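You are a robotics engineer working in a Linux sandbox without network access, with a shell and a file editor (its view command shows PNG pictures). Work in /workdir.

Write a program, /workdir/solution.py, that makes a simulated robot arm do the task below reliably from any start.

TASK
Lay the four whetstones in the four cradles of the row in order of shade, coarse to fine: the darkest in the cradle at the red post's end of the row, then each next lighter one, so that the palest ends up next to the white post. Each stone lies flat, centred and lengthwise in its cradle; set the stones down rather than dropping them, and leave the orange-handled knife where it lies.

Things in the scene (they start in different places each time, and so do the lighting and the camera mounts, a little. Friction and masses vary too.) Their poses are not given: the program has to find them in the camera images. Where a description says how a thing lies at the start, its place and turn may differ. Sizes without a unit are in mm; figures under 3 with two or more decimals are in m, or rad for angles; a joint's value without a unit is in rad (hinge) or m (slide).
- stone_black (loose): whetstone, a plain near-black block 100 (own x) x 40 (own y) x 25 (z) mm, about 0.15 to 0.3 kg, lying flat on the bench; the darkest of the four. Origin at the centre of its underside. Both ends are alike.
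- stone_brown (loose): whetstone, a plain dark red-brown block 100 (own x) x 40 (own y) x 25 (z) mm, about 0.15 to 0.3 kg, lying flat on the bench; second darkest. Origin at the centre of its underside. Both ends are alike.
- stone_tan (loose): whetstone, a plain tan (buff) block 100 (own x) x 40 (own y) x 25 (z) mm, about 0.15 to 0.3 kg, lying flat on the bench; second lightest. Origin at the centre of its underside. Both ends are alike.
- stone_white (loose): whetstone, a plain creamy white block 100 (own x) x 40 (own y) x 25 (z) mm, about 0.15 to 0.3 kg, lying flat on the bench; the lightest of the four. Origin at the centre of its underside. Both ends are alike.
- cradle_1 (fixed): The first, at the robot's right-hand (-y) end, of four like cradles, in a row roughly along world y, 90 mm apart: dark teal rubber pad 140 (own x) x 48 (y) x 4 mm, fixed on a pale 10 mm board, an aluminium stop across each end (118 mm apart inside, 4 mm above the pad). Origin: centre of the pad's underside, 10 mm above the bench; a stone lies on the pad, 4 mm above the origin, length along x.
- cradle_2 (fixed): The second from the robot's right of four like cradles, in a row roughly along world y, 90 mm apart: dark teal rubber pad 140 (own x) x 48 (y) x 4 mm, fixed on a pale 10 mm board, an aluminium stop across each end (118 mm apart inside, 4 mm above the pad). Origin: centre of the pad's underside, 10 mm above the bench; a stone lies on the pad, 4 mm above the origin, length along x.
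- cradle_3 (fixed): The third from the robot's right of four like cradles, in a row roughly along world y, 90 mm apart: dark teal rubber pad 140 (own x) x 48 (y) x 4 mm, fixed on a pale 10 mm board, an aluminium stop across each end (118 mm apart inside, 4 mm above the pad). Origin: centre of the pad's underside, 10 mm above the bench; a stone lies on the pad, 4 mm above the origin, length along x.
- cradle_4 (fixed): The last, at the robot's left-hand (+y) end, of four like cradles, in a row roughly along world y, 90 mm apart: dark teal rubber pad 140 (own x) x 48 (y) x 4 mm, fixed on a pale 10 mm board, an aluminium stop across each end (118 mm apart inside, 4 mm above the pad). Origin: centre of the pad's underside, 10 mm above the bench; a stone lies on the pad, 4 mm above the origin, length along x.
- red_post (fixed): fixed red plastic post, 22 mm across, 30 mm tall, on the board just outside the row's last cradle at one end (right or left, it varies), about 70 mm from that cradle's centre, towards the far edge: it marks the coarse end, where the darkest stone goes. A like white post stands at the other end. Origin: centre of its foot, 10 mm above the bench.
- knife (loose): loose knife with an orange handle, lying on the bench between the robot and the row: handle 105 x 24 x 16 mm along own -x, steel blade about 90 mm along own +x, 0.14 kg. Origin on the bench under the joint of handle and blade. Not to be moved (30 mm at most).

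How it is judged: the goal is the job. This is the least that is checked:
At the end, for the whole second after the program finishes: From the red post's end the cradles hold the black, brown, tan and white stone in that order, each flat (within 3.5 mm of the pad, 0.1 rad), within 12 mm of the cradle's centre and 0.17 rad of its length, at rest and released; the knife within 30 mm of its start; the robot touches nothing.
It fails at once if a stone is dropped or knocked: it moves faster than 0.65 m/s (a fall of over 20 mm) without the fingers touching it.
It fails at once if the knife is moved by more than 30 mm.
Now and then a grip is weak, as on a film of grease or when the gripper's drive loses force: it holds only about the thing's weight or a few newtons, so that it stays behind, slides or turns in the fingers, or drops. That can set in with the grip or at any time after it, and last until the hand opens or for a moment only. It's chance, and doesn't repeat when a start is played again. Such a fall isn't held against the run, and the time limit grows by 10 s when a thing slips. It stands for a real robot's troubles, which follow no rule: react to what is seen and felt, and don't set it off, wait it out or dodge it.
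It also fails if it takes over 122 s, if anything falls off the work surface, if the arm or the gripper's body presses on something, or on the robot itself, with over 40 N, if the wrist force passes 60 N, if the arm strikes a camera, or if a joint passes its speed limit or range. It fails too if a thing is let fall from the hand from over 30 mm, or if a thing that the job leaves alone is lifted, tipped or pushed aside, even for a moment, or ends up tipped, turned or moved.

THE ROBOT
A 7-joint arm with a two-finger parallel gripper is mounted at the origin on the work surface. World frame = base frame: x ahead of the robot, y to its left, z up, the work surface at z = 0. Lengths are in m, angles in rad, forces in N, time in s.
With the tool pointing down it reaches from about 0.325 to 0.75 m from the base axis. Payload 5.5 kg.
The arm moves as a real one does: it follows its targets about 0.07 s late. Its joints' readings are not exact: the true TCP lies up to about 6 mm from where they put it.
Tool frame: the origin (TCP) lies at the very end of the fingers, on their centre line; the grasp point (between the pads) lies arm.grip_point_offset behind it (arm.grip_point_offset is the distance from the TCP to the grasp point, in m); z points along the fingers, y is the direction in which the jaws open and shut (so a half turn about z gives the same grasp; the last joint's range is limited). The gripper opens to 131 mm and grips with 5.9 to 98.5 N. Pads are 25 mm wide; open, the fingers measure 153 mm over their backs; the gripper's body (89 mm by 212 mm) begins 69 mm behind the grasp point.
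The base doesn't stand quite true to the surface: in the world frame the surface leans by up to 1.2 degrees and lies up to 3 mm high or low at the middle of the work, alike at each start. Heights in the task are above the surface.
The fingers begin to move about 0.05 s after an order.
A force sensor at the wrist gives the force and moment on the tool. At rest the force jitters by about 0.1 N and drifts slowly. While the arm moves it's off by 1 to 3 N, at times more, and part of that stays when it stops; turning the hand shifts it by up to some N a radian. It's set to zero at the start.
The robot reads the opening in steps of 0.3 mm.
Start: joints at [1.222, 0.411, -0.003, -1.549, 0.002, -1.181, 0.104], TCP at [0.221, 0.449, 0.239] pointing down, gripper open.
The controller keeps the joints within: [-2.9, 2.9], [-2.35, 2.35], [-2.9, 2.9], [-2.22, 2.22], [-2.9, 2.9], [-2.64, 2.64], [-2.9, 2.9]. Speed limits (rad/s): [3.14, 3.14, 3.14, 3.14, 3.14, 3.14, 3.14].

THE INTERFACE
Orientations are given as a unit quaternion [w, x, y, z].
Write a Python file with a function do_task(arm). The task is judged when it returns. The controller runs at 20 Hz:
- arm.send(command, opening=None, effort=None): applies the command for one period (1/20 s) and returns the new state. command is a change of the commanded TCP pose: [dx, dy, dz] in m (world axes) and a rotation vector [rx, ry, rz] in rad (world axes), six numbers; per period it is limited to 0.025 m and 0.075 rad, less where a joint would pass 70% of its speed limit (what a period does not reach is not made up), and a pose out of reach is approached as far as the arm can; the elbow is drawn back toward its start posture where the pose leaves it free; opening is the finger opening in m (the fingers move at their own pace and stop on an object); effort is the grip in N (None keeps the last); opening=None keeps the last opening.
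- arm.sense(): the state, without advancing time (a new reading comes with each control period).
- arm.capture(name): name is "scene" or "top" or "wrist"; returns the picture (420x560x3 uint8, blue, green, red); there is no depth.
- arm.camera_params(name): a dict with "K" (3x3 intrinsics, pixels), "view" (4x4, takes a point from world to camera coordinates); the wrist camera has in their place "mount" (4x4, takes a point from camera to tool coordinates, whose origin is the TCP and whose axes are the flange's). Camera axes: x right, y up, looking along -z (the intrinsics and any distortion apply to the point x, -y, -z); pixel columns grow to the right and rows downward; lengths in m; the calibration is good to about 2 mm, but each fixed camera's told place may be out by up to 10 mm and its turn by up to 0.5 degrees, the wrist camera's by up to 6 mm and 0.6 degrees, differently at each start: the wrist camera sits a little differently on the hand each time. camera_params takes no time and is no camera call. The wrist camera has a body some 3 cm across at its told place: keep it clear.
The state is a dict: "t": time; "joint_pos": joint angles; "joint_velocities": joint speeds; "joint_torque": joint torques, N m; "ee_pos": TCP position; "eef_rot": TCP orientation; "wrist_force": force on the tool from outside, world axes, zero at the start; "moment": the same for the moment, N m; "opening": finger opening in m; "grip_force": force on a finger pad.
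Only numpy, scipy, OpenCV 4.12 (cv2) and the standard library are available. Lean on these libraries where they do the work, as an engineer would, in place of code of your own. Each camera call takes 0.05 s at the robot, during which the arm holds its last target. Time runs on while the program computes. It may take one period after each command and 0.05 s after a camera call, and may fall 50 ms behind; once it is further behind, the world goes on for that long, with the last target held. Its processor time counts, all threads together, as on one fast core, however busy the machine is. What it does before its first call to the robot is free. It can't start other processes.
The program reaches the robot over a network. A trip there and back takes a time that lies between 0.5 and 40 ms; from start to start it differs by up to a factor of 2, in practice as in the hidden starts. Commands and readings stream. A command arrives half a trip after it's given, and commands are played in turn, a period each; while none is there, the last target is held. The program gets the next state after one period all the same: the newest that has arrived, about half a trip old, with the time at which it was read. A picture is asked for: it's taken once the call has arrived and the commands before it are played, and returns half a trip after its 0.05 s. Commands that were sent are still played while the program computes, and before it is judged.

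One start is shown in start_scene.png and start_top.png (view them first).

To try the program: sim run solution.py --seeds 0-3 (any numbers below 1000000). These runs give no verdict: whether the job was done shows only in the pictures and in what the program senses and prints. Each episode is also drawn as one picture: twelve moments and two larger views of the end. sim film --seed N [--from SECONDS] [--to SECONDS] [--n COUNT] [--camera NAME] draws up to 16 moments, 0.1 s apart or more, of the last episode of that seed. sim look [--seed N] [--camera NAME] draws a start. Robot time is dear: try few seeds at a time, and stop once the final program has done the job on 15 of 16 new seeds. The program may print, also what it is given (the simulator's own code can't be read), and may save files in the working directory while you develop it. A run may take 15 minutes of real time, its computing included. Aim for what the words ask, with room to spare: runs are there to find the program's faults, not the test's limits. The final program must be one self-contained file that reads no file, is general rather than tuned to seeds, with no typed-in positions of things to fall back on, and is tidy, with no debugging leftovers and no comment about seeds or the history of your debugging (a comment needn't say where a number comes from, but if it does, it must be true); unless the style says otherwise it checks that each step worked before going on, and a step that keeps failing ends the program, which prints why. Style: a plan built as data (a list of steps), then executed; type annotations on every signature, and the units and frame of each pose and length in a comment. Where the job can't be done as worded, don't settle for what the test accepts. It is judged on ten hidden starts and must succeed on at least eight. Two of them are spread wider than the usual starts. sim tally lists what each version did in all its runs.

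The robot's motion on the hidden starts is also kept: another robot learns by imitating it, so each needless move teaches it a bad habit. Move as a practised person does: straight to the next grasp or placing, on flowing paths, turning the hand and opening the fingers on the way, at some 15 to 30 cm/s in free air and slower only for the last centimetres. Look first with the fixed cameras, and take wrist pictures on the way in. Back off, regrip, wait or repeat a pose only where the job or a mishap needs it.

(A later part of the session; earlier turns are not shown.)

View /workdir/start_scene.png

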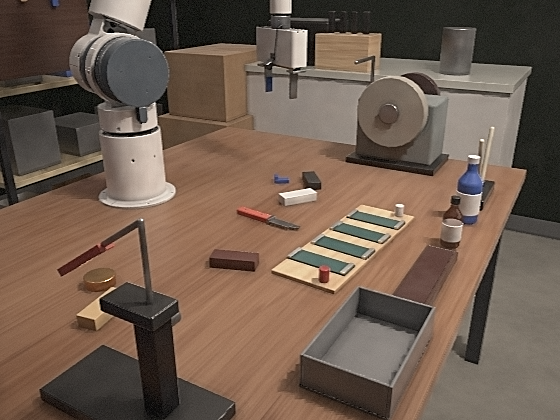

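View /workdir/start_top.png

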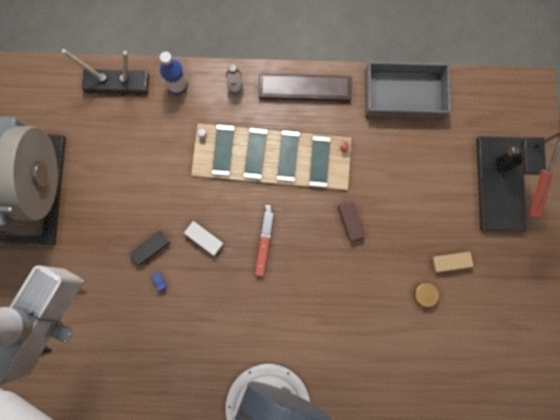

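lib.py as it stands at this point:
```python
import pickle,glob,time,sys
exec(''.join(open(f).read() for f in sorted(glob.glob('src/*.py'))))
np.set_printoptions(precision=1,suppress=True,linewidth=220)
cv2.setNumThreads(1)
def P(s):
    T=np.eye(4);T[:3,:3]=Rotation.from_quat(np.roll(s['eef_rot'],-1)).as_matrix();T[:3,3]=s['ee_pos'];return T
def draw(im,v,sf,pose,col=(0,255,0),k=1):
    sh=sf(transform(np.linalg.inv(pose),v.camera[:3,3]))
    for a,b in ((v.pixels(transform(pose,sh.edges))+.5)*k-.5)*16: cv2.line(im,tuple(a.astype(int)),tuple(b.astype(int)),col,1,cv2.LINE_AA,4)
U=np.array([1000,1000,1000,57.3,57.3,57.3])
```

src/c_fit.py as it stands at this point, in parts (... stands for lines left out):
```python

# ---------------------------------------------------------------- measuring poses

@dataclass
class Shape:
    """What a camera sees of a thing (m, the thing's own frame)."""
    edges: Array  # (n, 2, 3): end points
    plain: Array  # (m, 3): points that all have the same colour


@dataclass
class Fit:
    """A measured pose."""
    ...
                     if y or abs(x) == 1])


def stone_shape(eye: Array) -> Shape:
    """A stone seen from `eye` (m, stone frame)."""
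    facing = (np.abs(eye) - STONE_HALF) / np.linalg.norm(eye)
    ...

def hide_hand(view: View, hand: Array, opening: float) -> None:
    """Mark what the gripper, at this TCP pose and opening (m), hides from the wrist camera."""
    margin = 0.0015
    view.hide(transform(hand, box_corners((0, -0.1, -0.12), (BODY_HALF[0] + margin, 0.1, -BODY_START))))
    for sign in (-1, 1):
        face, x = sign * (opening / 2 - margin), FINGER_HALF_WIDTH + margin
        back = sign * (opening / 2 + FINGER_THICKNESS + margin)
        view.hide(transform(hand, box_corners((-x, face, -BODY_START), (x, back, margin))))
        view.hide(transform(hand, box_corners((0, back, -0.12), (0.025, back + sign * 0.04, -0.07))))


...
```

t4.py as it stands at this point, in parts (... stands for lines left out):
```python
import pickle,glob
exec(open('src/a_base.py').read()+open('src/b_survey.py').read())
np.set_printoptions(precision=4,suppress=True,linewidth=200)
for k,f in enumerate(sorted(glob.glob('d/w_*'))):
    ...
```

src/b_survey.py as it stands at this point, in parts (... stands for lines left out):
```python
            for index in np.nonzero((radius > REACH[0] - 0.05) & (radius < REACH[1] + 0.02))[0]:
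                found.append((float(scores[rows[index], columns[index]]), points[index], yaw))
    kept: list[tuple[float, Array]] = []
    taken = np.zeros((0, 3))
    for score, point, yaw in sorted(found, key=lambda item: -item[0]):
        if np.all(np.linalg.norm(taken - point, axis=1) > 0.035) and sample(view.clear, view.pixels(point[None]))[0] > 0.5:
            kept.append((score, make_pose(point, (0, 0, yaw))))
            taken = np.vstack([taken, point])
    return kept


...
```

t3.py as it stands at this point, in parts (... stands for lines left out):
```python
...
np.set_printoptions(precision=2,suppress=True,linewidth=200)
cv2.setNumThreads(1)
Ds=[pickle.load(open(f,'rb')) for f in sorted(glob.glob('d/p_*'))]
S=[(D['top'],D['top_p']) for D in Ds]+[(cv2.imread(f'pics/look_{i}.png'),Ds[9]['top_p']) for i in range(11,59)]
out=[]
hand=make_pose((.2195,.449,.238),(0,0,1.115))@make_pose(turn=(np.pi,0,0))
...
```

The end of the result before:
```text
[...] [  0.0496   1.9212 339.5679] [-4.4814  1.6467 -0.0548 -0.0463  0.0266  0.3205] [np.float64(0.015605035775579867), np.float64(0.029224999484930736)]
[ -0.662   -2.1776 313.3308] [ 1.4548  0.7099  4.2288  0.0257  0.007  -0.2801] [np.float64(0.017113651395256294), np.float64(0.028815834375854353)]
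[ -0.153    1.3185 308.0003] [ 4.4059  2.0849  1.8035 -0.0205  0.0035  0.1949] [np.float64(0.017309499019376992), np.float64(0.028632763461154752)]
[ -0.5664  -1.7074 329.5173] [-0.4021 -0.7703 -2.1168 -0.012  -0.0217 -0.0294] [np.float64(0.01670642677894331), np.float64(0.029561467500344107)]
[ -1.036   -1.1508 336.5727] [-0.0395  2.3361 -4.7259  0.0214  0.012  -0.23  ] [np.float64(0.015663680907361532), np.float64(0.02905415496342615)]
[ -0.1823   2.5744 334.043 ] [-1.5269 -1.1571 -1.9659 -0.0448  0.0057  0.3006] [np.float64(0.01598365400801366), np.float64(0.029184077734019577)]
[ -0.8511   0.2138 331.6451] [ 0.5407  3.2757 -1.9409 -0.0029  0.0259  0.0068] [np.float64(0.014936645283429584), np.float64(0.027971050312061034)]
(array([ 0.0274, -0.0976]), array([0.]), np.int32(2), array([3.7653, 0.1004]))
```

```bash
cd /workdir; python3 - <<'E'
s=open('src/c_fit.py').read()
s=s.replace("box_corners((0, -0.1, -0.12), (BODY_HALF[0] + margin, 0.1, -BODY_START))","box_corners((-0.05, -0.12, -0.12), (0.029 + margin, 0.12, -0.10))")
s=s.replace("(0.025, back + sign * 0.04, -0.07)","(0.022, back + sign * 0.04, -BODY_START)")
s=s.replace("    margin = 0.0015\n","    margin = 0.0012  # m\n")
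s=s.rstrip()+'''


def find_fallen(view: View, shade: str, near: Array, span: float, others: list[Array]) -> Array | None:
    """Pose of a stone lying any way within `span` (m) of a world point, apart from the other stones' poses."""
    rank = SHADES.index(shade)
    guesses = []
    for roll, half_width, half_height in ((0.0, STONE_HALF[1], STONE_HALF[2]), (np.pi / 2, STONE_HALF[2], STONE_HALF[1])):
        for floor in (0.0, PAD_LEVEL, PAD_LEVEL + 2 * STONE_HALF[2]):
            chart = Chart(make_pose((near[0], near[1], floor + 2 * half_height)), 0.003, int(2 * (span + 0.06) / 0.003))
            for score, face in find_oblongs(view, chart, np.array([STONE_HALF[0], half_width]))[:10]:
                pose = face @ make_pose((0, 0, -half_height), (roll, 0, 0))
                misfit = shade_misfit(view, face)[rank]
                apart = all(np.linalg.norm(pose[:3, 3] - other[:3, 3]) > 0.022 for other in others)
                if misfit < MAX_SHADE_MISFIT and apart and np.linalg.norm(pose[:2, 3] - near[:2]) < span:
                    guesses.append((misfit - 3 * np.log(score), pose, half_height))
    fits = []
    for _, guess, half_height in sorted(guesses, key=lambda item: item[0])[:6]:
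        for spread in (RESTING_SPREAD, TUMBLED_SPREAD):
            fit = fit_pose(view, stone_shape, guess, spread)
            misfit = shade_misfit(view, displaced(guess, np.r_[fit.pose[:3, 3] - guess[:3, 3], 0, 0, 0])
                                  @ make_pose(turn=-np.array([np.pi / 2 if half_height > STONE_HALF[2] else 0, 0, 0])))[rank]
            if fit.support >= MIN_SUPPORT:
                fits.append((fit.score + 0.5 * fit.support - 0.06 * misfit - 0.03 * (spread is TUMBLED_SPREAD), fit.pose))
    return max(fits, key=lambda item: item[0])[1] if fits else None

'''
s=s.replace('''            misfit = shade_misfit(view, displaced(guess, np.r_[fit.pose[:3, 3] - guess[:3, 3], 0, 0, 0])
                                  @ make_pose(turn=-np.array([np.pi / 2 if half_height > STONE_HALF[2] else 0, 0, 0])))[rank]
''','''            misfit = shade_misfit(view, top_face(fit.pose))[rank]
''').replace("np.log(score), pose, half_height))","np.log(score), pose))").replace("for _, guess, half_height in","for _, guess in")
s=s.replace('''@dataclass
class Shape:''','''# How well a pose is known before it is measured: x, y, z (m) and turns about them (rad).
ROUGH_SPREAD = (0.010, 0.010, 0.005, 0.01, 0.01, 0.07)  # from the overhead camera; world axes
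RESTING_SPREAD = (0.005, 0.005, 0.005, 0.015, 0.015, 0.07)  # lying level; world axes
TUMBLED_SPREAD = (0.005, 0.005, 0.009, 0.20, 0.20, 0.08)  # perhaps propped on something; world axes
HELD_SPREAD = (0.003, 0.0015, 0.003, 0.01, 0.03, 0.01)  # in a firm grip; tool axes
SLID_SPREAD = (0.008, 0.0015, 0.008, 0.01, 0.15, 0.01)  # after sliding in the grip; tool axes
MOUNT_SPREAD = (0.004, 0.004, 0.004, 0.002, 0.005, 0.005)  # the fingers before the wrist camera; tool axes
MIN_SUPPORT = 0.6


@dataclass
class Shape:''')
s=s.replace('''def stone_shape(''','''def top_face(stone: Array) -> Array:
    """Level pose at the middle of a stone's uppermost long face."""
    up = 1 + int(np.argmax(np.abs(stone[2, 1:3])))
    return make_pose(stone[:3, 3] + np.sign(stone[2, up]) * STONE_HALF[up] * stone[:3, up], (0, 0, heading(stone)))


def stone_shape(''')
open('src/c_fit.py','w').write(s)
s=open('src/b_survey.py').read()
s=s.replace('''    taken = np.zeros((0, 3))
    for score, point, yaw in sorted(found, key=lambda item: -item[0]):
        if np.all(np.linalg.norm(taken - point, axis=1) > 0.035) and sample(view.clear, view.pixels(point[None]))[0] > 0.5:
            kept.append((score, make_pose(point, (0, 0, yaw))))
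            taken = np.vstack([taken, point])
    return kept''','''    free = area.draw(view, view.clear)
    for score, point, yaw in sorted(found, key=lambda item: -item[0]):
        if sample(free, area.cells(point[None]))[0] > 0.5:
            kept.append((score, make_pose(point, (0, 0, yaw))))
            area.fill(free, transform(kept[-1][1], box_corners((*-half_size - 0.012, 0), (*half_size + 0.012, 0))), 0)
    return kept''')
s=s.replace('''    def draw(''','''    def fill(self, image: Array, points: Array, value: float) -> None:
        """Set the cells under the convex hull of world points (m)."""
        cv2.fillConvexPoly(image, cv2.convexHull(self.cells(points).round().astype(np.int32)), value)

    def draw(''')
open('src/b_survey.py','w').write(s)
E
cat > src/d_plan.py <<'E'

# ---------------------------------------------------------------- room for the hand

FINGER_MARGIN = 0.007  # m wanted between a finger and anything beside the stone
TALL_MARGIN = 0.055  # m wanted between the hand and a tall thing's footprint, which it may overhang
# Outline of the gripper's body, the wrist camera and the wrist (m, tool frame).
HAND_OUTLINE = np.array([(x * BODY_HALF[0], y * BODY_HALF[1], -z) for x in (-1, 1) for y in (-1, 0, 1) for z in (BODY_START, 0.19)]
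                        + [(0.095, y, -0.19) for y in (-0.04, -0.01)]
                        + [(0.07 * np.cos(a), 0.07 * np.sin(a), -0.33) for a in np.arange(8) * np.pi / 4])


def signed_distance(mask: Array, cell: float) -> Array:
    """Distance (m) of each cell from the masked area; negative inside it."""
    return cell * (cv2.distanceTransform(1 - mask, cv2.DIST_L2, 5) - cv2.distanceTransform(mask, cv2.DIST_L2, 5))


class Surroundings:
    """Everything on the bench but the stones, as the overhead camera saw it."""

    def __init__(self, view: View, stones: list[Array], cradles: list[Array]) -> None:
        self.chart = work_chart(0.01, 0.003)
        self.shift = np.zeros(3)  # m, world: where the wrist camera finds things, less where this view put them
        colour = self.chart.draw(view, cv2.GaussianBlur(view.colour, (0, 0), 0.7))
        bench = np.median(sample(view.colour, view.pixels(np.array(
            [(r * np.cos(a), r * np.sin(a), 0) for r in np.linspace(*REACH, 15) for a in np.linspace(-0.8, 0.8, 25)]))), axis=0)
        # Shade and glare make the wood greyer but leave its hue.
        least = np.where(colour[..., 0] > bench[0], 0.35, 0.6)
        share = np.clip(colour[..., 1:] @ bench[1:] / (bench[1:] @ bench[1:]), least, 1.25)
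        things = (np.linalg.norm(colour[..., 1:] - share[..., None] * bench[1:], axis=2) > 0.12).astype(np.uint8)
        things[self.chart.draw(view, view.clear) < 0.5] = 0
        eye = view.camera[:3, 3]
        for stone in stones:
            corners = transform(stone, box_corners(-STONE_HALF - [0.006, 0.006, 0], STONE_HALF + [0.006, 0.006, 0]))
            height = self.chart.frame[2, 3]
            self.chart.fill(things, eye + (corners - eye) * (height - eye[2]) / (corners[:, 2:] - eye[2]), 0)
        things = cv2.morphologyEx(things, cv2.MORPH_OPEN, np.ones((2, 2), np.uint8))
        self.low = signed_distance(things, self.chart.cell)
        # Dark and grey, and much wider than a stone: the foot of a machine.
        things[(colour[..., 0] > bench[0] + 0.35) | (np.linalg.norm(colour[..., 1:], axis=2) > 0.3)] = 0
        things = cv2.morphologyEx(cv2.morphologyEx(things, cv2.MORPH_CLOSE, np.ones((5, 5), np.uint8)),
                                  cv2.MORPH_OPEN, np.ones((22, 22), np.uint8))
        self.chart.fill(things, np.vstack([transform(cradle, box_corners((-0.09, -0.09, 0), (0.09, 0.09, 0))) for cradle in cradles]), 0)
        self.tall = signed_distance(things, self.chart.cell)

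    def distance(self, distances: Array, points: Array) -> Array:
        """A distance map's values (m) under world points (..., 3; m)."""
        return sample(distances, np.clip(self.chart.cells(points - self.shift), 0, self.chart.size - 1))

    def crowding(self, hands: Array) -> Array:
        """By how much (m) each TCP pose (n, 4, 4) brings the hand too near to a tall thing."""
        points = HAND_OUTLINE @ hands[:, :3, :3].transpose(0, 2, 1) + hands[:, None, :3, 3]
        return np.maximum(TALL_MARGIN - self.distance(self.tall, points).min(axis=1), 0)


# ---------------------------------------------------------------- grasps

MAX_TILT = 0.9  # rad of the tool from the vertical
MAX_HEADING = 2.0  # rad from world x
MAX_WRIST_TURN = 2.4  # rad from the arm's plane; the last joint stops at 2.9


@dataclass
class Grasp:
    """A way to hold a stone and to lay it in its cradle."""
    hand: Array  # TCP pose in the stone's frame
    width: float  # m of stone between the pads
    opening: float  # m, on the way in
    seat: Array  # the stone's final pose in the cradle's frame


def face_up(stone: Array) -> Array:
    """The same stone's pose with its z axis on the upper side."""
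    return stone if stone[2, 2] >= 0 else stone @ make_pose(turn=(np.pi, 0, 0))


def feasible(hand: Array) -> bool:
    """Whether the wrist can comfortably take this TCP pose."""
    turn = heading(hand) - np.arctan2(hand[1, 3], hand[0, 3])
    return -hand[2, 2] > np.cos(MAX_TILT) and abs(heading(hand)) < MAX_HEADING and abs(turn) < MAX_WRIST_TURN


def grasp_choices() -> list[tuple[float, Array, float]]:
    """(cost, TCP pose in the stone's frame, width in m); across the middle is the plain grasp."""
    choices = []
    for quarter, lean in itertools.product(range(4), (0.0, -0.17, 0.17, -np.pi / 4, np.pi / 4)):
        by_ends = quarter % 2 == 1
        floor_gap = 0.008 if by_ends else 0.005  # m from the fingertips to the stone's underside; the ends have stops to clear
        depth = (STONE_HALF[2] - floor_gap - FINGER_HALF_WIDTH * abs(np.sin(lean))) / np.cos(lean)
        for offset in (0.0,) if by_ends else (0.0, -0.014, 0.014):
            hand = (make_pose((offset, 0, 0), (0, 0, quarter * np.pi / 2)) @ make_pose(turn=(np.pi, 0, 0))
                    @ make_pose(turn=(0, lean, 0)) @ make_pose((0, 0, depth)))
            choices.append((2.5 * by_ends + 6 * abs(lean) + 80 * abs(offset), hand, 2 * STONE_HALF[0 if by_ends else 1]))
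    return choices


GRASP_CHOICES = grasp_choices()


def choose_grasp(stone: Array, cradle: Array, hand_now: Array, room: Surroundings, obstacles: list[tuple[Array, Array]]) -> Grasp:
    """The plainest grasp with the least turning that leaves room; obstacles are boxes (pose, half size in m)."""
    to_boxes = [(np.linalg.inv(pose), half) for pose, half in obstacles]
    seats = [make_pose((0, 0, STONE_HALF[2]), (0, 0, yaw)) for yaw in (0.0, np.pi)]
    options = []
    for (cost, hand, width), seat in itertools.product(GRASP_CHOICES, seats):
        pick, place = stone @ hand, cradle @ seat @ hand
        if not (feasible(pick) and feasible(place)):
            continue
        cost += 0.5 * (abs(heading(pick) - heading(hand_now)) + abs(heading(place) - heading(pick)))
        cost += 4 * max(np.arccos(min(-pick[2, 2], 1.0)) - 0.3, 0) + 120 * room.crowding(np.array([pick, place])).sum()
        for play, play_cost in ((0.010, 0.0), (0.006, 0.6)):  # m between each pad and the stone
            tips = transform(pick, np.array([(x * FINGER_HALF_WIDTH, sign * (width / 2 + play + y * FINGER_THICKNESS), 0)
                                             for x in (-1, 0, 1) for y in (0.3, 1) for sign in (-1, 1)]))
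            gaps = [max(room.distance(room.low, tips).min(), -0.003)]
            gaps += [(np.abs(transform(to_box, tips)) - half).max(axis=1).min() for to_box, half in to_boxes]
            squeeze = sum(max(FINGER_MARGIN - gap, 0) for gap in gaps)
            options.append((cost + play_cost + 600 * squeeze, Grasp(hand, width, width + 2 * play, seat)))
    if not options:
        raise Failure("no grasp suits the way the stone lies")
    return min(options, key=lambda option: option[0])[1]


# ---------------------------------------------------------------- paths

TRAVEL_SPEED = 0.28  # m/s
TURN_SPEED = 1.25  # rad/s
ACCELERATION = 0.8  # m/s^2
CORNER = 0.10  # m of level travel over which a rise or descent is rounded off
UP = np.array([0.0, 0.0, 1.0])


@dataclass
class Leg:
    """The shape of one move; lengths in m along the way out of the start or into the goal."""
    rise: float  # to travelling height
    drop: float  # from travelling height
    straight: float = 0.03  # of both, kept straight beside the things on the bench
    creep: float = 0.0  # at the end, at the landing speed
    landing: float = 0.04  # m/s


def way_out(hand: Array) -> Array:
    """The steepest world direction that keeps the fingers in their own planes."""
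    up = UP - hand[2, 1] * hand[:3, 1]
    return up / np.linalg.norm(up)


def curve(start: Array, goal: Array, leg: Leg, bow: float) -> Array:
    """TCP poses (n, 4, 4) up from the start, across (bowed sideways by `bow`, m) and down to the goal."""
    a, b, up_a, up_b = start[:3, 3], goal[:3, 3], way_out(start), way_out(goal)
    top_a, top_b = a + leg.rise * up_a, b + leg.drop * up_b
    clear_a, clear_b = a + min(leg.straight, leg.rise) * up_a, b + min(leg.straight, leg.drop) * up_b
    corner = (top_b - top_a) * min(0.5, CORNER / max(np.linalg.norm(top_b - top_a), 1e-6))
    t = np.linspace(0, 1, 40, endpoint=False)[:, None]
    across = np.vstack([(1 - t) ** 2 * clear_a + 2 * t * (1 - t) * top_a + t ** 2 * (top_a + corner),
                        (1 - t) * (top_a + corner) + t * (top_b - corner),
                        (1 - t) ** 2 * (top_b - corner) + 2 * t * (1 - t) * top_b + t ** 2 * clear_b])
    points = np.vstack([(1 - t) * a + t * clear_a, across, (1 - t) * clear_b + t * b, b])
    travelled = np.r_[0, np.cumsum(np.linalg.norm(np.diff(points, axis=0), axis=1))]
    begin, end = travelled[len(t)], travelled[len(t) + len(across)]
    lengths = np.linspace(0, travelled[-1], 240)
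    points = np.stack([np.interp(lengths, travelled, axis) for axis in points.T], axis=1)
    share = np.clip((lengths - begin) / max(end - begin, 1e-6), 0, 1)
    sideways = np.cross(UP, top_b - top_a)
    points += np.outer(bow * np.sin(np.pi * share) ** 2, sideways / max(np.linalg.norm(sideways), 0.05))
    # The heading goes the way that does not wind the wrist up; any tilt changes along with it.
    turned = smoothstep(share)
    headings = [heading(start), heading(goal)]
    tilts = Rotation.from_rotvec(-np.outer(headings, UP)) * Rotation.from_matrix([start[:3, :3], goal[:3, :3]])
    poses = np.tile(np.eye(4), (len(points), 1, 1))
    poses[:, :3, :3] = (Rotation.from_rotvec(np.outer(np.interp(turned, (0, 1), headings), UP)) * Slerp((0, 1), tilts)(turned)).as_matrix()
    poses[:, :3, 3] = points
    return poses


def resample(poses: Array, places: Array) -> Array:
    """Poses (n, 4, 4) interpolated at fractional indices."""
    indices = np.arange(len(poses))
    result = np.tile(np.eye(4), (len(places), 1, 1))
    result[:, :3, :3] = Slerp(indices, Rotation.from_matrix(poses[:, :3, :3]))(places).as_matrix()
    result[:, :3, 3] = np.stack([np.interp(places, indices, axis) for axis in poses[:, :3, 3].T], axis=1)
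    return result


def pace(poses: Array, leg: Leg) -> Array:
    """One pose per control period along the curve: from rest to rest, within the speed limits."""
    steps = np.diff(poses[:, :3, 3], axis=0)
    lengths = np.maximum(np.linalg.norm(steps, axis=1), 1e-7)
    rotations = Rotation.from_matrix(poses[:, :3, :3])
    turns = (rotations[1:] * rotations[:-1].inv()).magnitude()
    bends = np.linalg.norm(np.gradient(steps / lengths[:, None], axis=0), axis=1) / lengths
    middle = np.cumsum(lengths) - lengths / 2
    to_go = lengths.sum() - middle
    limit = np.min([np.full(len(lengths), TRAVEL_SPEED), TURN_SPEED * lengths / (turns + 1e-9),
                    np.sqrt(ACCELERATION / np.clip(bends, 1e-6, 200)), leg.landing + 3 * np.maximum(to_go - leg.creep, 0),
                    np.sqrt(2 * ACCELERATION * np.minimum(middle, to_go))], axis=0)
    speed = np.sqrt((limit ** 2 + 2 * ACCELERATION * np.abs(middle - middle[:, None])).min(axis=1))
    times = np.r_[0, np.cumsum(lengths / speed)]
    ticks = np.linspace(0, times[-1], int(times[-1] / PERIOD) + 2)[1:]
    return resample(poses, np.interp(ticks, times, np.arange(len(poses))))


def plan_path(start: Array, goal: Array, leg: Leg, room: Surroundings) -> Array:
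    """Timed TCP poses to the goal, as straight as the tall things and the arm's own base allow."""
    options = []
    for bow in (0.0, 0.04, -0.04, 0.08, -0.08, 0.12, -0.12):
        poses = curve(start, goal, leg, bow)
        radius = np.hypot(poses[:, 0, 3], poses[:, 1, 3])
        trouble = room.crowding(poses) + np.maximum(REACH[0] + 0.02 - radius, 0) + np.maximum(radius - REACH[1] + 0.02, 0)
        excess = trouble.max() - max(trouble[0], trouble[-1])
        options.append((excess + 0.05 * abs(bow), poses))
        if excess < 0.003:
            break
    return pace(min(options, key=lambda option: option[0])[1], leg)


def redirect(path: Array, goal: Array, done_by: float) -> Array:
    """The rest of a path bent onto a corrected goal, all of the change made `done_by` (m) before its end."""
    change = difference(goal, path[-1])
    count = max(int((distance_to_go(path) > done_by).sum()), 1)
    needed = int(max(np.linalg.norm(change[:3]) / 0.004, np.linalg.norm(change[3:]) / 0.025)) + 1
    if needed > count:
        path, count = np.concatenate([resample(path, np.linspace(0, count - 1, needed)), path[count:]]), needed
    return np.array([displaced(pose, change * smoothstep((index + 1) / count)) for index, pose in enumerate(path)])


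def distance_to_go(path: Array) -> Array:
    """Straight distance (m) of each pose of a path from its last."""
    return np.linalg.norm(path[:, :3, 3] - path[-1, :3, 3], axis=1)

E
cat > src/e_run.py <<'E'

# ---------------------------------------------------------------- the robot

GRIP_EFFORT = 35.0  # N
TOUCH_FORCE = 4.0  # N of rise that means the stone is down
BUMP_FORCE = 12.0  # N of rise that means the hand has met something
PICTURE_TIME = 0.05  # s from taking a picture to the reading that follows it


class Mishap(Exception):
    """Something went wrong with one stone, which then has to be found and fetched again."""

    def __init__(self, shade: str, what: str) -> None:
        super().__init__(f"the {shade} stone {what}")
        self.shade = shade


def tcp_pose(state: dict[str, Any]) -> Array:
    """The TCP pose in a reading."""
    return make_pose(state["ee_pos"], Rotation.from_quat(np.roll(state["eef_rot"], -1)).as_rotvec())


class Robot:
    """The arm, driven by TCP poses, and its cameras."""

    def __init__(self, arm: Any) -> None:
        self.arm = arm
        self.state = arm.sense()
        self.target = tcp_pose(self.state)  # where the TCP is meant to be
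        self.sent = self.target  # the commanded pose: the target plus the trim
        self.trim = np.zeros(3)  # m, world: makes up for the servo's lasting error
        self.forces = [0.0]  # N, upward wrist force in each period
        wrist = arm.camera_params("wrist")
        self.intrinsics = np.array(wrist["K"])
        self.mount = np.array(wrist["mount"])  # camera pose in the tool frame

    def step(self, target: Array, opening: float | None = None) -> None:
        """Aim for a TCP pose, and a finger opening (m), for one period."""
        change = difference(displaced(target, np.r_[self.trim, 0, 0, 0]), self.sent)
        change /= max(1.0, np.linalg.norm(change[:3]) / 0.024, np.linalg.norm(change[3:]) / 0.074)
        self.state = self.arm.send(change, opening=opening, effort=GRIP_EFFORT)
        if np.linalg.norm(target[:2, 3] - self.target[:2, 3]) < 0.002 and self.state["grip_force"] * self.push() < 30:
            self.trim[:2] += 0.25 * np.clip(self.target[:2, 3] - self.state["ee_pos"][:2], -0.003, 0.003)
        else:
            self.trim *= 0.85
        self.sent, self.target = displaced(self.sent, change), target
        self.forces.append(float(self.state["wrist_force"][2]))

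    def push(self) -> float:
        """How far (N) the upward wrist force has risen above its recent level."""
        return float(self.state["wrist_force"][2] - np.median(self.forces[-12:]))

    def follow(self, path: Array, opening: float | None, stop: Callable[[], bool]) -> bool:
        """Play a path; False if `stop` cut it short."""
        for pose in path:
            self.step(pose, opening)
            if stop():
                return False
        return True

    def halt(self) -> None:
        """Stay at the height the TCP has really reached, so as not to press on anything."""
        target = self.target.copy()
        target[2, 3] = max(target[2, 3], self.state["ee_pos"][2])
        self.step(target)

    def close_fingers(self) -> None:
        """Shut the fingers until they grip, or stop moving."""
        for period in range(20):
            before = self.state["opening"]
            self.step(self.target, 0.0)
            stalled = abs(self.state["opening"] - before) < 0.0004
            if stalled and (self.state["grip_force"] > 0.7 * GRIP_EFFORT or period > 9):
                return

    def open_fingers(self, opening: float) -> None:
        """Open the fingers to nearly this width (m)."""
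        for _ in range(20):
            self.step(self.target, opening)
            if self.state["opening"] > opening - 0.006:
                return
        raise Failure("the fingers do not open")

    def look_down(self) -> View:
        """An overhead picture, with the hand and wrist masked."""
        params = self.arm.camera_params("top")
        view = make_view(self.arm.capture("top"), np.array(params["K"]), np.linalg.inv(params["view"]))
        view.hide(transform(self.target, box_corners((-0.07, -0.12, -0.5), (0.10, 0.12, -BODY_START))))
        view.hide(transform(self.target, box_corners((-0.03, -0.09, -0.1), (0.03, 0.09, 0.0))))
        return view

    def look(self) -> tuple[View, Array]:
        """A wrist picture, and the TCP pose at the moment it was taken."""
        before = self.arm.sense()
        picture = self.arm.capture("wrist")
        self.state = self.arm.sense()
        share = np.clip(1 - PICTURE_TIME / max(self.state["t"] - before["t"], PICTURE_TIME), 0, 1)
        hand = displaced(tcp_pose(before), 0.85 * share * difference(tcp_pose(self.state), tcp_pose(before)))
        view = make_view(picture, self.intrinsics, hand @ self.mount)
        hide_hand(view, hand, self.state["opening"])
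        return view, hand

    def calibrate_mount(self) -> None:
        """Correct the wrist camera's told place by where it sees the finger pads."""
        view = make_view(self.arm.capture("wrist"), self.intrinsics, self.mount)
        pads = finger_shape(self.state["opening"])

        def shape_from(eye: Array) -> Shape:
            """The pads look alike from anywhere the camera may sit."""
            return pads

        fit = fit_pose(view, shape_from, np.eye(4), MOUNT_SPREAD)
        if fit.support < 0.4:
            raise Failure("the wrist camera does not see the fingers where they should be")
        self.mount = np.linalg.inv(fit.pose) @ self.mount


# ---------------------------------------------------------------- the job

MAX_MISHAPS = 5  # with one stone
PICK_DROP, PICK_LOOK = 0.115, 0.092  # m above the grasp: travelling height, wrist picture
CARRY_HEIGHT, PLACE_LOOK = 0.070, 0.054  # m above the grasp or seat: travelling height, wrist picture
CHECK_RISE, CHECK_LOOK = 0.085, 0.060  # m above a stone just laid: travelling height, wrist picture
OVERRUN = 0.010  # m that a placing move may go below the seat to find it
SEAT_TOLERANCE = np.array([0.0075, 0.007, 0.009, 0.1])  # along, across, above (m) and heading (rad)


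@dataclass
class Step:
    """One entry of the plan."""
    action: str  # "find", "pick", "place" or "withdraw"
    shade: str = ""


@dataclass
class Job:
    """What is known of the scene, and the steps that change it."""
    robot: Robot
    room: Surroundings
    rough_stones: dict[str, Array]  # from the overhead camera
    rough_cradles: dict[str, Array]  # by the shade that belongs there
    stones: dict[str, Array] = field(default_factory=dict)  # from the wrist camera, or as last handled
    cradles: dict[str, Array] = field(default_factory=dict)
    grasp: Grasp | None = None  # the one in use
    laid: list[str] = field(default_factory=list)  # seen to lie right
    unchecked: str = ""  # just laid, to be looked at on the way up
    bumps: list[Array] = field(default_factory=list)  # poses where a fingertip may have met something

    def corrected(self, rough: Array) -> Array:
        """A pose from the overhead camera, less that camera's error as far as it is known."""
        return displaced(rough, np.r_[self.room.shift, 0, 0, 0])

    def stone(self, shade: str) -> Array:
        """Best known pose of a stone."""
        return self.stones.get(shade, self.corrected(self.rough_stones[shade]))

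    def cradle(self, shade: str) -> Array:
        """Best known pose of a stone's cradle."""
        return self.cradles.get(shade, self.corrected(self.rough_cradles[shade]))

    def seated(self, shade: str, stone: Array) -> bool:
        """Whether a stone with this pose lies flat, centred and lengthwise in its cradle."""
        inside = np.linalg.inv(self.cradle(shade)) @ stone
        errors = np.r_[inside[:3, 3] - [0, 0, STONE_HALF[2]], wrap(2 * heading(inside)) / 2]
        return bool(np.all(np.abs(errors) < SEAT_TOLERANCE)) and abs(inside[2, 2]) > np.cos(0.1)

    def bumped(self) -> bool:
        """Whether the hand has met something."""
        return self.robot.push() > BUMP_FORCE or np.linalg.norm(self.robot.state["wrist_force"]) > 2 * BUMP_FORCE

    def grip_lost(self) -> bool:
        """Whether the fingers have shut past the stone."""
        return self.robot.state["opening"] < self.grasp.width - 0.005

    def travel(self, path: Array, opening: float | None, shade: str) -> None:
        """Play a stretch of path with an empty hand."""
        if not self.robot.follow(path, opening, self.bumped):
            self.robot.halt()
            raise Mishap(shade, "could not be reached: the hand met something")

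    def leave(self, path: Array, opening: float | None) -> Array:
        """Rise along a path from a stone just laid, check it on the way, and return the rest of the path."""
        shade, self.unchecked = self.unchecked, ""
        if not shade:
            return path
        heights = path[:, 2, 3] - self.robot.target[2, 3]
        clear, look = (int(np.argmax(heights > min(height, heights.max() - 1e-4))) + 1 for height in (0.025, CHECK_LOOK))
        self.travel(path[:clear], None, shade)
        self.travel(path[clear:look], opening, shade)
        fit = fit_pose(self.robot.look()[0], stone_shape, self.stone(shade), RESTING_SPREAD)
        if fit.support < MIN_SUPPORT or not self.seated(shade, fit.pose):
            raise Mishap(shade, "does not lie right in its cradle")
        self.stones[shade] = fit.pose
        self.laid.append(shade)
        return path[look:]

    def rise(self) -> float:
        """How far (m) the empty hand goes up before it travels."""
        return CHECK_RISE if self.unchecked else max(0.0, CHECK_RISE - self.robot.target[2, 3])

    def pick(self, shade: str) -> list[Step]:
        """Go to a stone, measure it on the way down, and grip it."""
        robot = self.robot
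        guess = face_up(self.stone(shade))
        obstacles = [(self.stone(other), STONE_HALF) for other in SHADES if other != shade]
        obstacles += [(bump, np.full(3, 0.01)) for bump in self.bumps]
        grasp = choose_grasp(guess, self.cradle(shade), robot.target, self.room, obstacles)
        path = plan_path(robot.target, guess @ grasp.hand, Leg(self.rise(), PICK_DROP), self.room)
        path = self.leave(path, grasp.opening)
        look = int((distance_to_go(path) > PICK_LOOK).sum())
        self.travel(path[:look], grasp.opening, shade)

        view, _ = robot.look()
        measured = shade in self.stones
        fit = fit_pose(view, stone_shape, guess, RESTING_SPREAD if measured else ROUGH_SPREAD, 2000)
        if fit.support < MIN_SUPPORT or shade_misfit(view, top_face(fit.pose))[SHADES.index(shade)] > MAX_SHADE_MISFIT:
            raise Mishap(shade, "is not where it was expected")
        if not measured:
            self.room.shift[:2] = fit.pose[:2, 3] - self.rough_stones[shade][:2, 3]
        stone = self.stones[shade] = self.levelled(fit.pose)

        if not robot.follow(redirect(path[look:], stone @ grasp.hand, 0.03), grasp.opening, self.bumped):
            robot.halt()
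            if robot.target[2, 3] - (stone @ grasp.hand)[2, 3] > 0.008:
                self.bumps += [robot.target @ make_pose((0, sign * (grasp.opening + FINGER_THICKNESS) / 2, 0)) for sign in (-1, 1)]
                raise Mishap(shade, "could not be reached: a finger met something")
        robot.close_fingers()
        if abs(robot.state["opening"] - grasp.width) > 0.004 or robot.state["grip_force"] < 0.3 * GRIP_EFFORT:
            raise Mishap(shade, "is not gripped firmly")
        held = np.linalg.inv(grasp.hand)
        held[[0, 2], 3] = transform(np.linalg.inv(tcp_pose(robot.state)), stone[:3, 3])[[0, 2]]
        self.grasp = Grasp(np.linalg.inv(held), grasp.width, grasp.opening, grasp.seat)
        return []

    @staticmethod
    def levelled(pose: Array) -> Array:
        """The pose made level, unless it is tilted by more than the bench's lean and the noise."""
        return make_pose(pose[:3, 3], (0, 0, heading(pose))) if pose[2, 2] > np.cos(0.05) else pose

    def carry(self, path: Array, shade: str, force: float) -> bool:
        """Play a stretch of path with the stone in hand; False if the upward force rose by `force` (N) first."""
        robot = self.robot

        def interrupted() -> bool:
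            """Whether the stone is gone or has touched."""
            return self.grip_lost() or self.bumped() or robot.push() > force

        if robot.follow(path, None, interrupted):
            return True
        robot.halt()
        self.stones[shade] = tcp_pose(robot.state) @ np.linalg.inv(self.grasp.hand)
        if self.grip_lost():
            raise Mishap(shade, "slipped from the fingers")
        return False

    def measure_held(self, view: View, hand: Array) -> None:
        """Update the grasp from where the wrist picture, taken at this TCP pose, shows the stone."""
        own = View(view.colour, view.intrinsics, self.robot.mount, view.clear)
        held = np.linalg.inv(self.grasp.hand)
        firm = fit_pose(own, stone_shape, held, HELD_SPREAD, 400)
        if firm.support >= 0.8:
            held[:2, 3] = firm.pose[:2, 3]
        else:
            fits = [fit_pose(own, stone_shape, displaced(held, np.array([0, 0, 0.003, 0, turn, 0])), SLID_SPREAD)
                    for turn in (0.0, -0.3, 0.3, -0.6, 0.6)]
            best = max(fits, key=lambda fit: fit.score + 0.5 * fit.support)
            if best.support >= max(MIN_SUPPORT, firm.support + 0.1):
                held = best.pose
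        self.grasp.hand = np.linalg.inv(held)
        view.hide(transform(hand @ held, box_corners(-STONE_HALF - 0.0015, STONE_HALF + 0.0015)))

    def place(self, shade: str) -> list[Step]:
        """Carry the stone to its cradle, measure both on the way down, set it down by touch and let go."""
        robot, grasp = self.robot, self.grasp

        def goal() -> Array:
            """TCP pose a little below the one that seats the stone."""
            return displaced(self.cradle(shade) @ grasp.seat @ grasp.hand, np.r_[-OVERRUN * UP, 0, 0, 0])

        for _ in range(3):
            drop = CARRY_HEIGHT + OVERRUN
            rise = float(np.clip(goal()[2, 3] + drop - robot.target[2, 3], 0.04, CARRY_HEIGHT))
            path = plan_path(robot.target, goal(), Leg(rise, drop, 0.035, OVERRUN + 0.004, 0.025), self.room)
            look = int(np.nonzero(distance_to_go(path) > PLACE_LOOK + OVERRUN)[0][-1]) + 1
            if not self.carry(path[:look], shade, BUMP_FORCE):
                continue
            view, hand = robot.look()
            self.measure_held(view, hand)
            fit = fit_pose(view, cradle_shape, self.cradle(shade), ROUGH_SPREAD)
            if fit.support < MIN_SUPPORT:
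                continue
            self.cradles[shade] = self.levelled(fit.pose)
            path = redirect(path[look:], goal(), OVERRUN + 0.015)
            near = int((distance_to_go(path) > OVERRUN + 0.015).sum())
            if self.carry(path[:near], shade, BUMP_FORCE):
                self.carry(path[near:], shade, TOUCH_FORCE)
            if robot.state["ee_pos"][2] - goal()[2, 3] < OVERRUN + 0.009:
                break
        else:
            self.set_down(shade)
        self.stones[shade] = tcp_pose(robot.state) @ np.linalg.inv(grasp.hand)
        robot.open_fingers(grasp.width + 0.016)
        self.unchecked = shade
        return []

    def set_down(self, shade: str) -> None:
        """Lower the stone onto whatever is beneath it."""
        start = self.robot.target
        depths = np.arange(0, start[2, 3] + OVERRUN, 0.03 * PERIOD)
        if self.robot.push() < TOUCH_FORCE:
            self.carry(np.array([displaced(start, np.r_[-depth * UP, 0, 0, 0]) for depth in depths]), shade, TOUCH_FORCE)

    def find(self, shade: str) -> list[Step]:
        """Look for a stone near where it was lost; return the steps for it and for any stone it has knocked."""
        robot = self.robot
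        near = self.stone(shade)[:3, 3]
        opening = max(robot.state["opening"], 2 * STONE_HALF[1] + 0.02)
        if robot.state["grip_force"] > 0.5:
            opening = min(robot.state["opening"] + 0.016, MAX_OPENING)
            robot.open_fingers(opening)
        others = [self.stone(other) for other in SHADES if other != shade]
        for height, back, span in ((0.135, 0.02, 0.10), (0.22, 0.07, 0.20)):
            facing = make_pose((near[0], near[1], height), (0, 0, heading(robot.target))) @ make_pose((-back, 0, 0), (np.pi, 0, 0))
            viewpoint = self.roomy(facing)
            self.travel(plan_path(robot.target, viewpoint, Leg(self.rise(), 0.0, landing=0.1), self.room), opening, shade)
            view, _ = robot.look()
            stone = find_fallen(view, shade, near, span, others)
            if stone is not None:
                break
        else:
            raise Mishap(shade, "is nowhere to be seen")
        self.stones[shade] = self.levelled(face_up(stone))
        steps = []
        if shade in self.cradles and self.seated(shade, stone):
            self.laid.append(shade)
        else:
            steps += [Step("pick", shade), Step("place", shade)]
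        for other in [other for other in self.laid if other != shade]:
            if np.linalg.norm(self.stone(other)[:2, 3] - stone[:2, 3]) < 0.13:
                view.hide(transform(stone, box_corners(-STONE_HALF, STONE_HALF)))
                fit = fit_pose(view, stone_shape, self.stone(other), RESTING_SPREAD)
                if fit.support < MIN_SUPPORT or not self.seated(other, fit.pose):
                    self.laid.remove(other)
                    steps.append(Step("find", other))
        return steps

    def roomy(self, hand: Array) -> Array:
        """The TCP pose, drawn towards the middle of the reach until nothing crowds it."""
        towards = np.r_[np.mean(REACH) - hand[0, 3], -hand[1, 3], 0, 0, 0, 0]
        for share in np.arange(0, 0.5, 0.04):
            moved = displaced(hand, share * towards)
            if self.room.crowding(moved[None])[0] == 0 and REACH[0] + 0.02 < np.hypot(*moved[:2, 3]) < REACH[1] - 0.03:
                break
        return moved

    def withdraw(self, shade: str) -> list[Step]:
        """Lift the hand clear of the last stone."""
        start = self.robot.target
        if self.rise() > 0:
            goal = displaced(start, np.r_[self.rise() * way_out(start), 0, 0, 0])
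            path = plan_path(start, goal, Leg(0.0, 0.0, landing=TRAVEL_SPEED), self.room)
            last = self.unchecked
            self.travel(self.leave(path, None), None, last)
        return []


def survey(robot: Robot) -> Job:
    """Find the cradles, the stones and the clutter from overhead."""
    view = robot.look_down()
    cradles = find_cradles(view)
    stones = find_stones(view, cradles)
    spread = np.array([0.003, 0.003, 0.0005, 0.002, 0.002, 0.07])  # m, rad; world axes
    cradles = [polish_pose(view, cradle_shape, pose, pose, spread)[0] for pose in cradles]
    stones = {shade: polish_pose(view, stone_shape, pose, pose, spread)[0] for shade, pose in stones.items()}
    return Job(robot, Surroundings(view, list(stones.values()), cradles), stones, dict(zip(SHADES, cradles)))


def build_plan(job: Job) -> list[Step]:
    """Pick and place each stone, in the order with the least travel."""

    def travel(order: tuple[str, ...]) -> float:
        """Level distance (m) that the hand covers."""
        stops = [job.robot.target] + [pose for shade in order for pose in (job.stone(shade), job.cradle(shade))]
        return float(np.linalg.norm(np.diff(np.array(stops)[:, :2, 3], axis=0), axis=1).sum())

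    order = min(itertools.permutations(SHADES), key=travel)
    return [Step(action, shade) for shade in order for action in ("pick", "place")] + [Step("withdraw")]


def execute(job: Job, plan: list[Step]) -> None:
    """Carry out the steps; after a mishap, that stone's steps start again with finding it."""
    actions = {"find": job.find, "pick": job.pick, "place": job.place, "withdraw": job.withdraw}
    mishaps = dict.fromkeys(SHADES, 0)
    while plan:
        try:
            plan = actions[plan[0].action](plan[0].shade) + plan[1:]
        except Mishap as mishap:
            print(f"{job.robot.state['t']:.1f} s: {mishap}")
            mishaps[mishap.shade] += 1
            if mishaps[mishap.shade] >= MAX_MISHAPS:
                raise Failure(f"{MAX_MISHAPS} tries have failed; last, {mishap}") from mishap
            plan = [Step("find", mishap.shade)] + [step for step in plan if step.shade != mishap.shade]


def do_task(arm: Any) -> None:
    """Lay the whetstones in their cradles, coarse to fine from the red post."""
    cv2.setNumThreads(1)
    try:
        robot = Robot(arm)
        job = survey(robot)
        robot.calibrate_mount()
        execute(job, build_plan(job))
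    except Failure as failure:
        print(f"Stopped: {failure}.")
    else:
        print("All four stones were seen to lie in their cradles.")
E
cat > t9.py <<'E'
from lib import *
Ds=[pickle.load(open(f,'rb')) for f in sorted(glob.glob('d/p_*'))]
S=[(D['top'],D['top_p']) for D in Ds]+[(cv2.imread(f'pics/look_{i}.png'),Ds[9]['top_p']) for i in range(11,59)]
class A:
    def __init__(s,im,p): s.im=im;s.p=p
    def sense(s): return Ds[0]['s']
    def capture(s,n): return s.im
    def camera_params(s,n): return s.p if n=='top' else Ds[0]['wrist_p']
O=[]
for k,(im,p) in enumerate(S):
    t=time.time();r=Robot(A(im,p)); j=survey(r); t=time.time()-t; plan=build_plan(j); ch=j.room.chart
    v=r.look_down(); o=ch.draw(v,im); o[j.room.low<0,1]=200; o[j.room.tall<0]=(0,0,255); h=r.target; txt=[]
    for st in plan[:-1:2]:
        s=st.shade; t1=time.time(); g=choose_grasp(j.stone(s),j.cradle(s),h,j.room,[(j.stone(x),STONE_HALF) for x in SHADES if x!=s]); pk=j.stone(s)@g.hand
        pa=plan_path(h,pk,Leg(.085 if h[2,3]<.1 else 0,.115),j.room); t1=time.time()-t1; h=j.cradle(s)@g.seat@g.hand; pb=plan_path(pk,h,Leg(.07,.07),j.room)
        for q in np.concatenate([pa,pb]): cv2.circle(o,tuple(ch.cells(q[:3,3]).astype(int)),0,(255,255,255))
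        for sg in (-1,1): ch.fill(o,transform(pk,box_corners((-.0125,sg*g.opening/2,0),(.0125,sg*(g.opening/2+.011),0))),(255,0,0))
        cr=j.room.crowding(np.concatenate([pa,pb])).max()
        if g.width>.05 or g.opening<.055 or abs(g.hand[0,3])>1e-3 or g.hand[2,2]>-.999 or cr>0: txt.append(f"{s} w{g.width} o{g.opening:.3f} x{g.hand[0,3]:.3f} l{np.arccos(-g.hand[2,2]):.2f} cr{cr:.3f}")
    print(k,round(t,2),round(t1,3),txt); o=np.ascontiguousarray(o[::-1,::-1].transpose(1,0,2))[110:340,10:-10].copy(); cv2.putText(o,str(k),(200,220),0,.6,(255,255,255)); O.append(o)
cv2.imwrite('m.png',np.vstack([np.hstack(O[i:i+4]) for i in range(0,28,4)]))
cv2.imwrite('m2.png',np.vstack([np.hstack(O[i:i+4]) for i in range(28,56,4)]))
E
python3 t9.py
```

View /workdir/m.png

```text
0 0.31 0.009 []
1 0.28 0.007 ['white w0.04 o0.060 x-0.014 l0.00 cr0.003']
2 0.25 0.006 []
3 0.25 0.006 ['tan w0.04 o0.060 x0.000 l0.00 cr0.004']
4 0.27 0.008 []
5 0.25 0.009 []
6 0.25 0.006 []
7 0.26 0.008 []
8 0.24 0.006 []
9 0.23 0.008 []
10 0.24 0.006 []
11 0.24 0.007 []
12 0.23 0.007 []
13 0.25 0.007 []
14 0.24 0.006 ['brown w0.1 o0.120 x0.000 l0.17 cr0.000']
15 0.24 0.007 []
16 0.25 0.007 []
17 0.24 0.008 []
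18 0.24 0.008 ['brown w0.04 o0.060 x0.000 l0.00 cr0.008']
19 0.25 0.01 []
20 0.26 0.008 ['white w0.04 o0.060 x0.000 l0.00 cr0.006']
21 0.23 0.008 []
22 0.25 0.006 ['black w0.04 o0.060 x-0.013 l0.17 cr0.015']
23 0.23 0.006 ['white w0.04 o0.060 x0.000 l0.00 cr0.008']
24 0.25 0.006 ['brown w0.1 o0.120 x0.000 l0.00 cr0.003']
25 0.26 0.006 ['brown w0.04 o0.060 x0.000 l0.00 cr0.001']
26 0.25 0.007 []
27 0.25 0.006 []
28 0.26 0.008 []
29 0.26 0.007 []
30 0.26 0.007 []
31 0.25 0.006 ['black w0.04 o0.060 x-0.013 l0.17 cr0.010', 'tan w0.1 o0.120 x-0.000 l0.17 cr0.000']
32 0.24 0.007 ['black w0.04 o0.060 x0.000 l0.00 cr0.058']
33 0.26 0.007 ['brown w0.04 o0.060 x-0.014 l0.00 cr0.004']
34 0.26 0.006 []
35 0.26 0.006 []
36 0.25 0.008 []
37 0.25 0.008 ['tan w0.04 o0.052 x0.000 l0.00 cr0.000']
38 0.24 0.006 ['white w0.04 o0.060 x0.000 l0.00 cr0.006']
39 0.25 0.007 []
40 0.25 0.006 []
41 0.25 0.007 []
42 0.26 0.006 ['white w0.1 o0.120 x-0.000 l0.17 cr0.000']
43 0.24 0.007 []
44 0.25 0.007 ['brown w0.04 o0.060 x0.001 l0.17 cr0.000', 'tan w0.04 o0.060 x0.000 l0.00 cr0.002']
45 0.26 0.007 []
46 0.26 0.008 ['brown w0.04 o0.060 x-0.013 l0.17 cr0.000']
47 0.24 0.008 []
48 0.24 0.007 []
49 0.24 0.006 []
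50 0.24 0.008 []
51 0.24 0.008 []
52 0.26 0.006 []
53 0.25 0.008 []
54 0.24 0.007 []
55 0.26 0.007 ['brown w0.04 o0.060 x0.001 l0.17 cr0.000']
56 0.24 0.008 ['tan w0.04 o0.060 x-0.001 l0.17 cr0.000']
57 0.25 0.007 []
```

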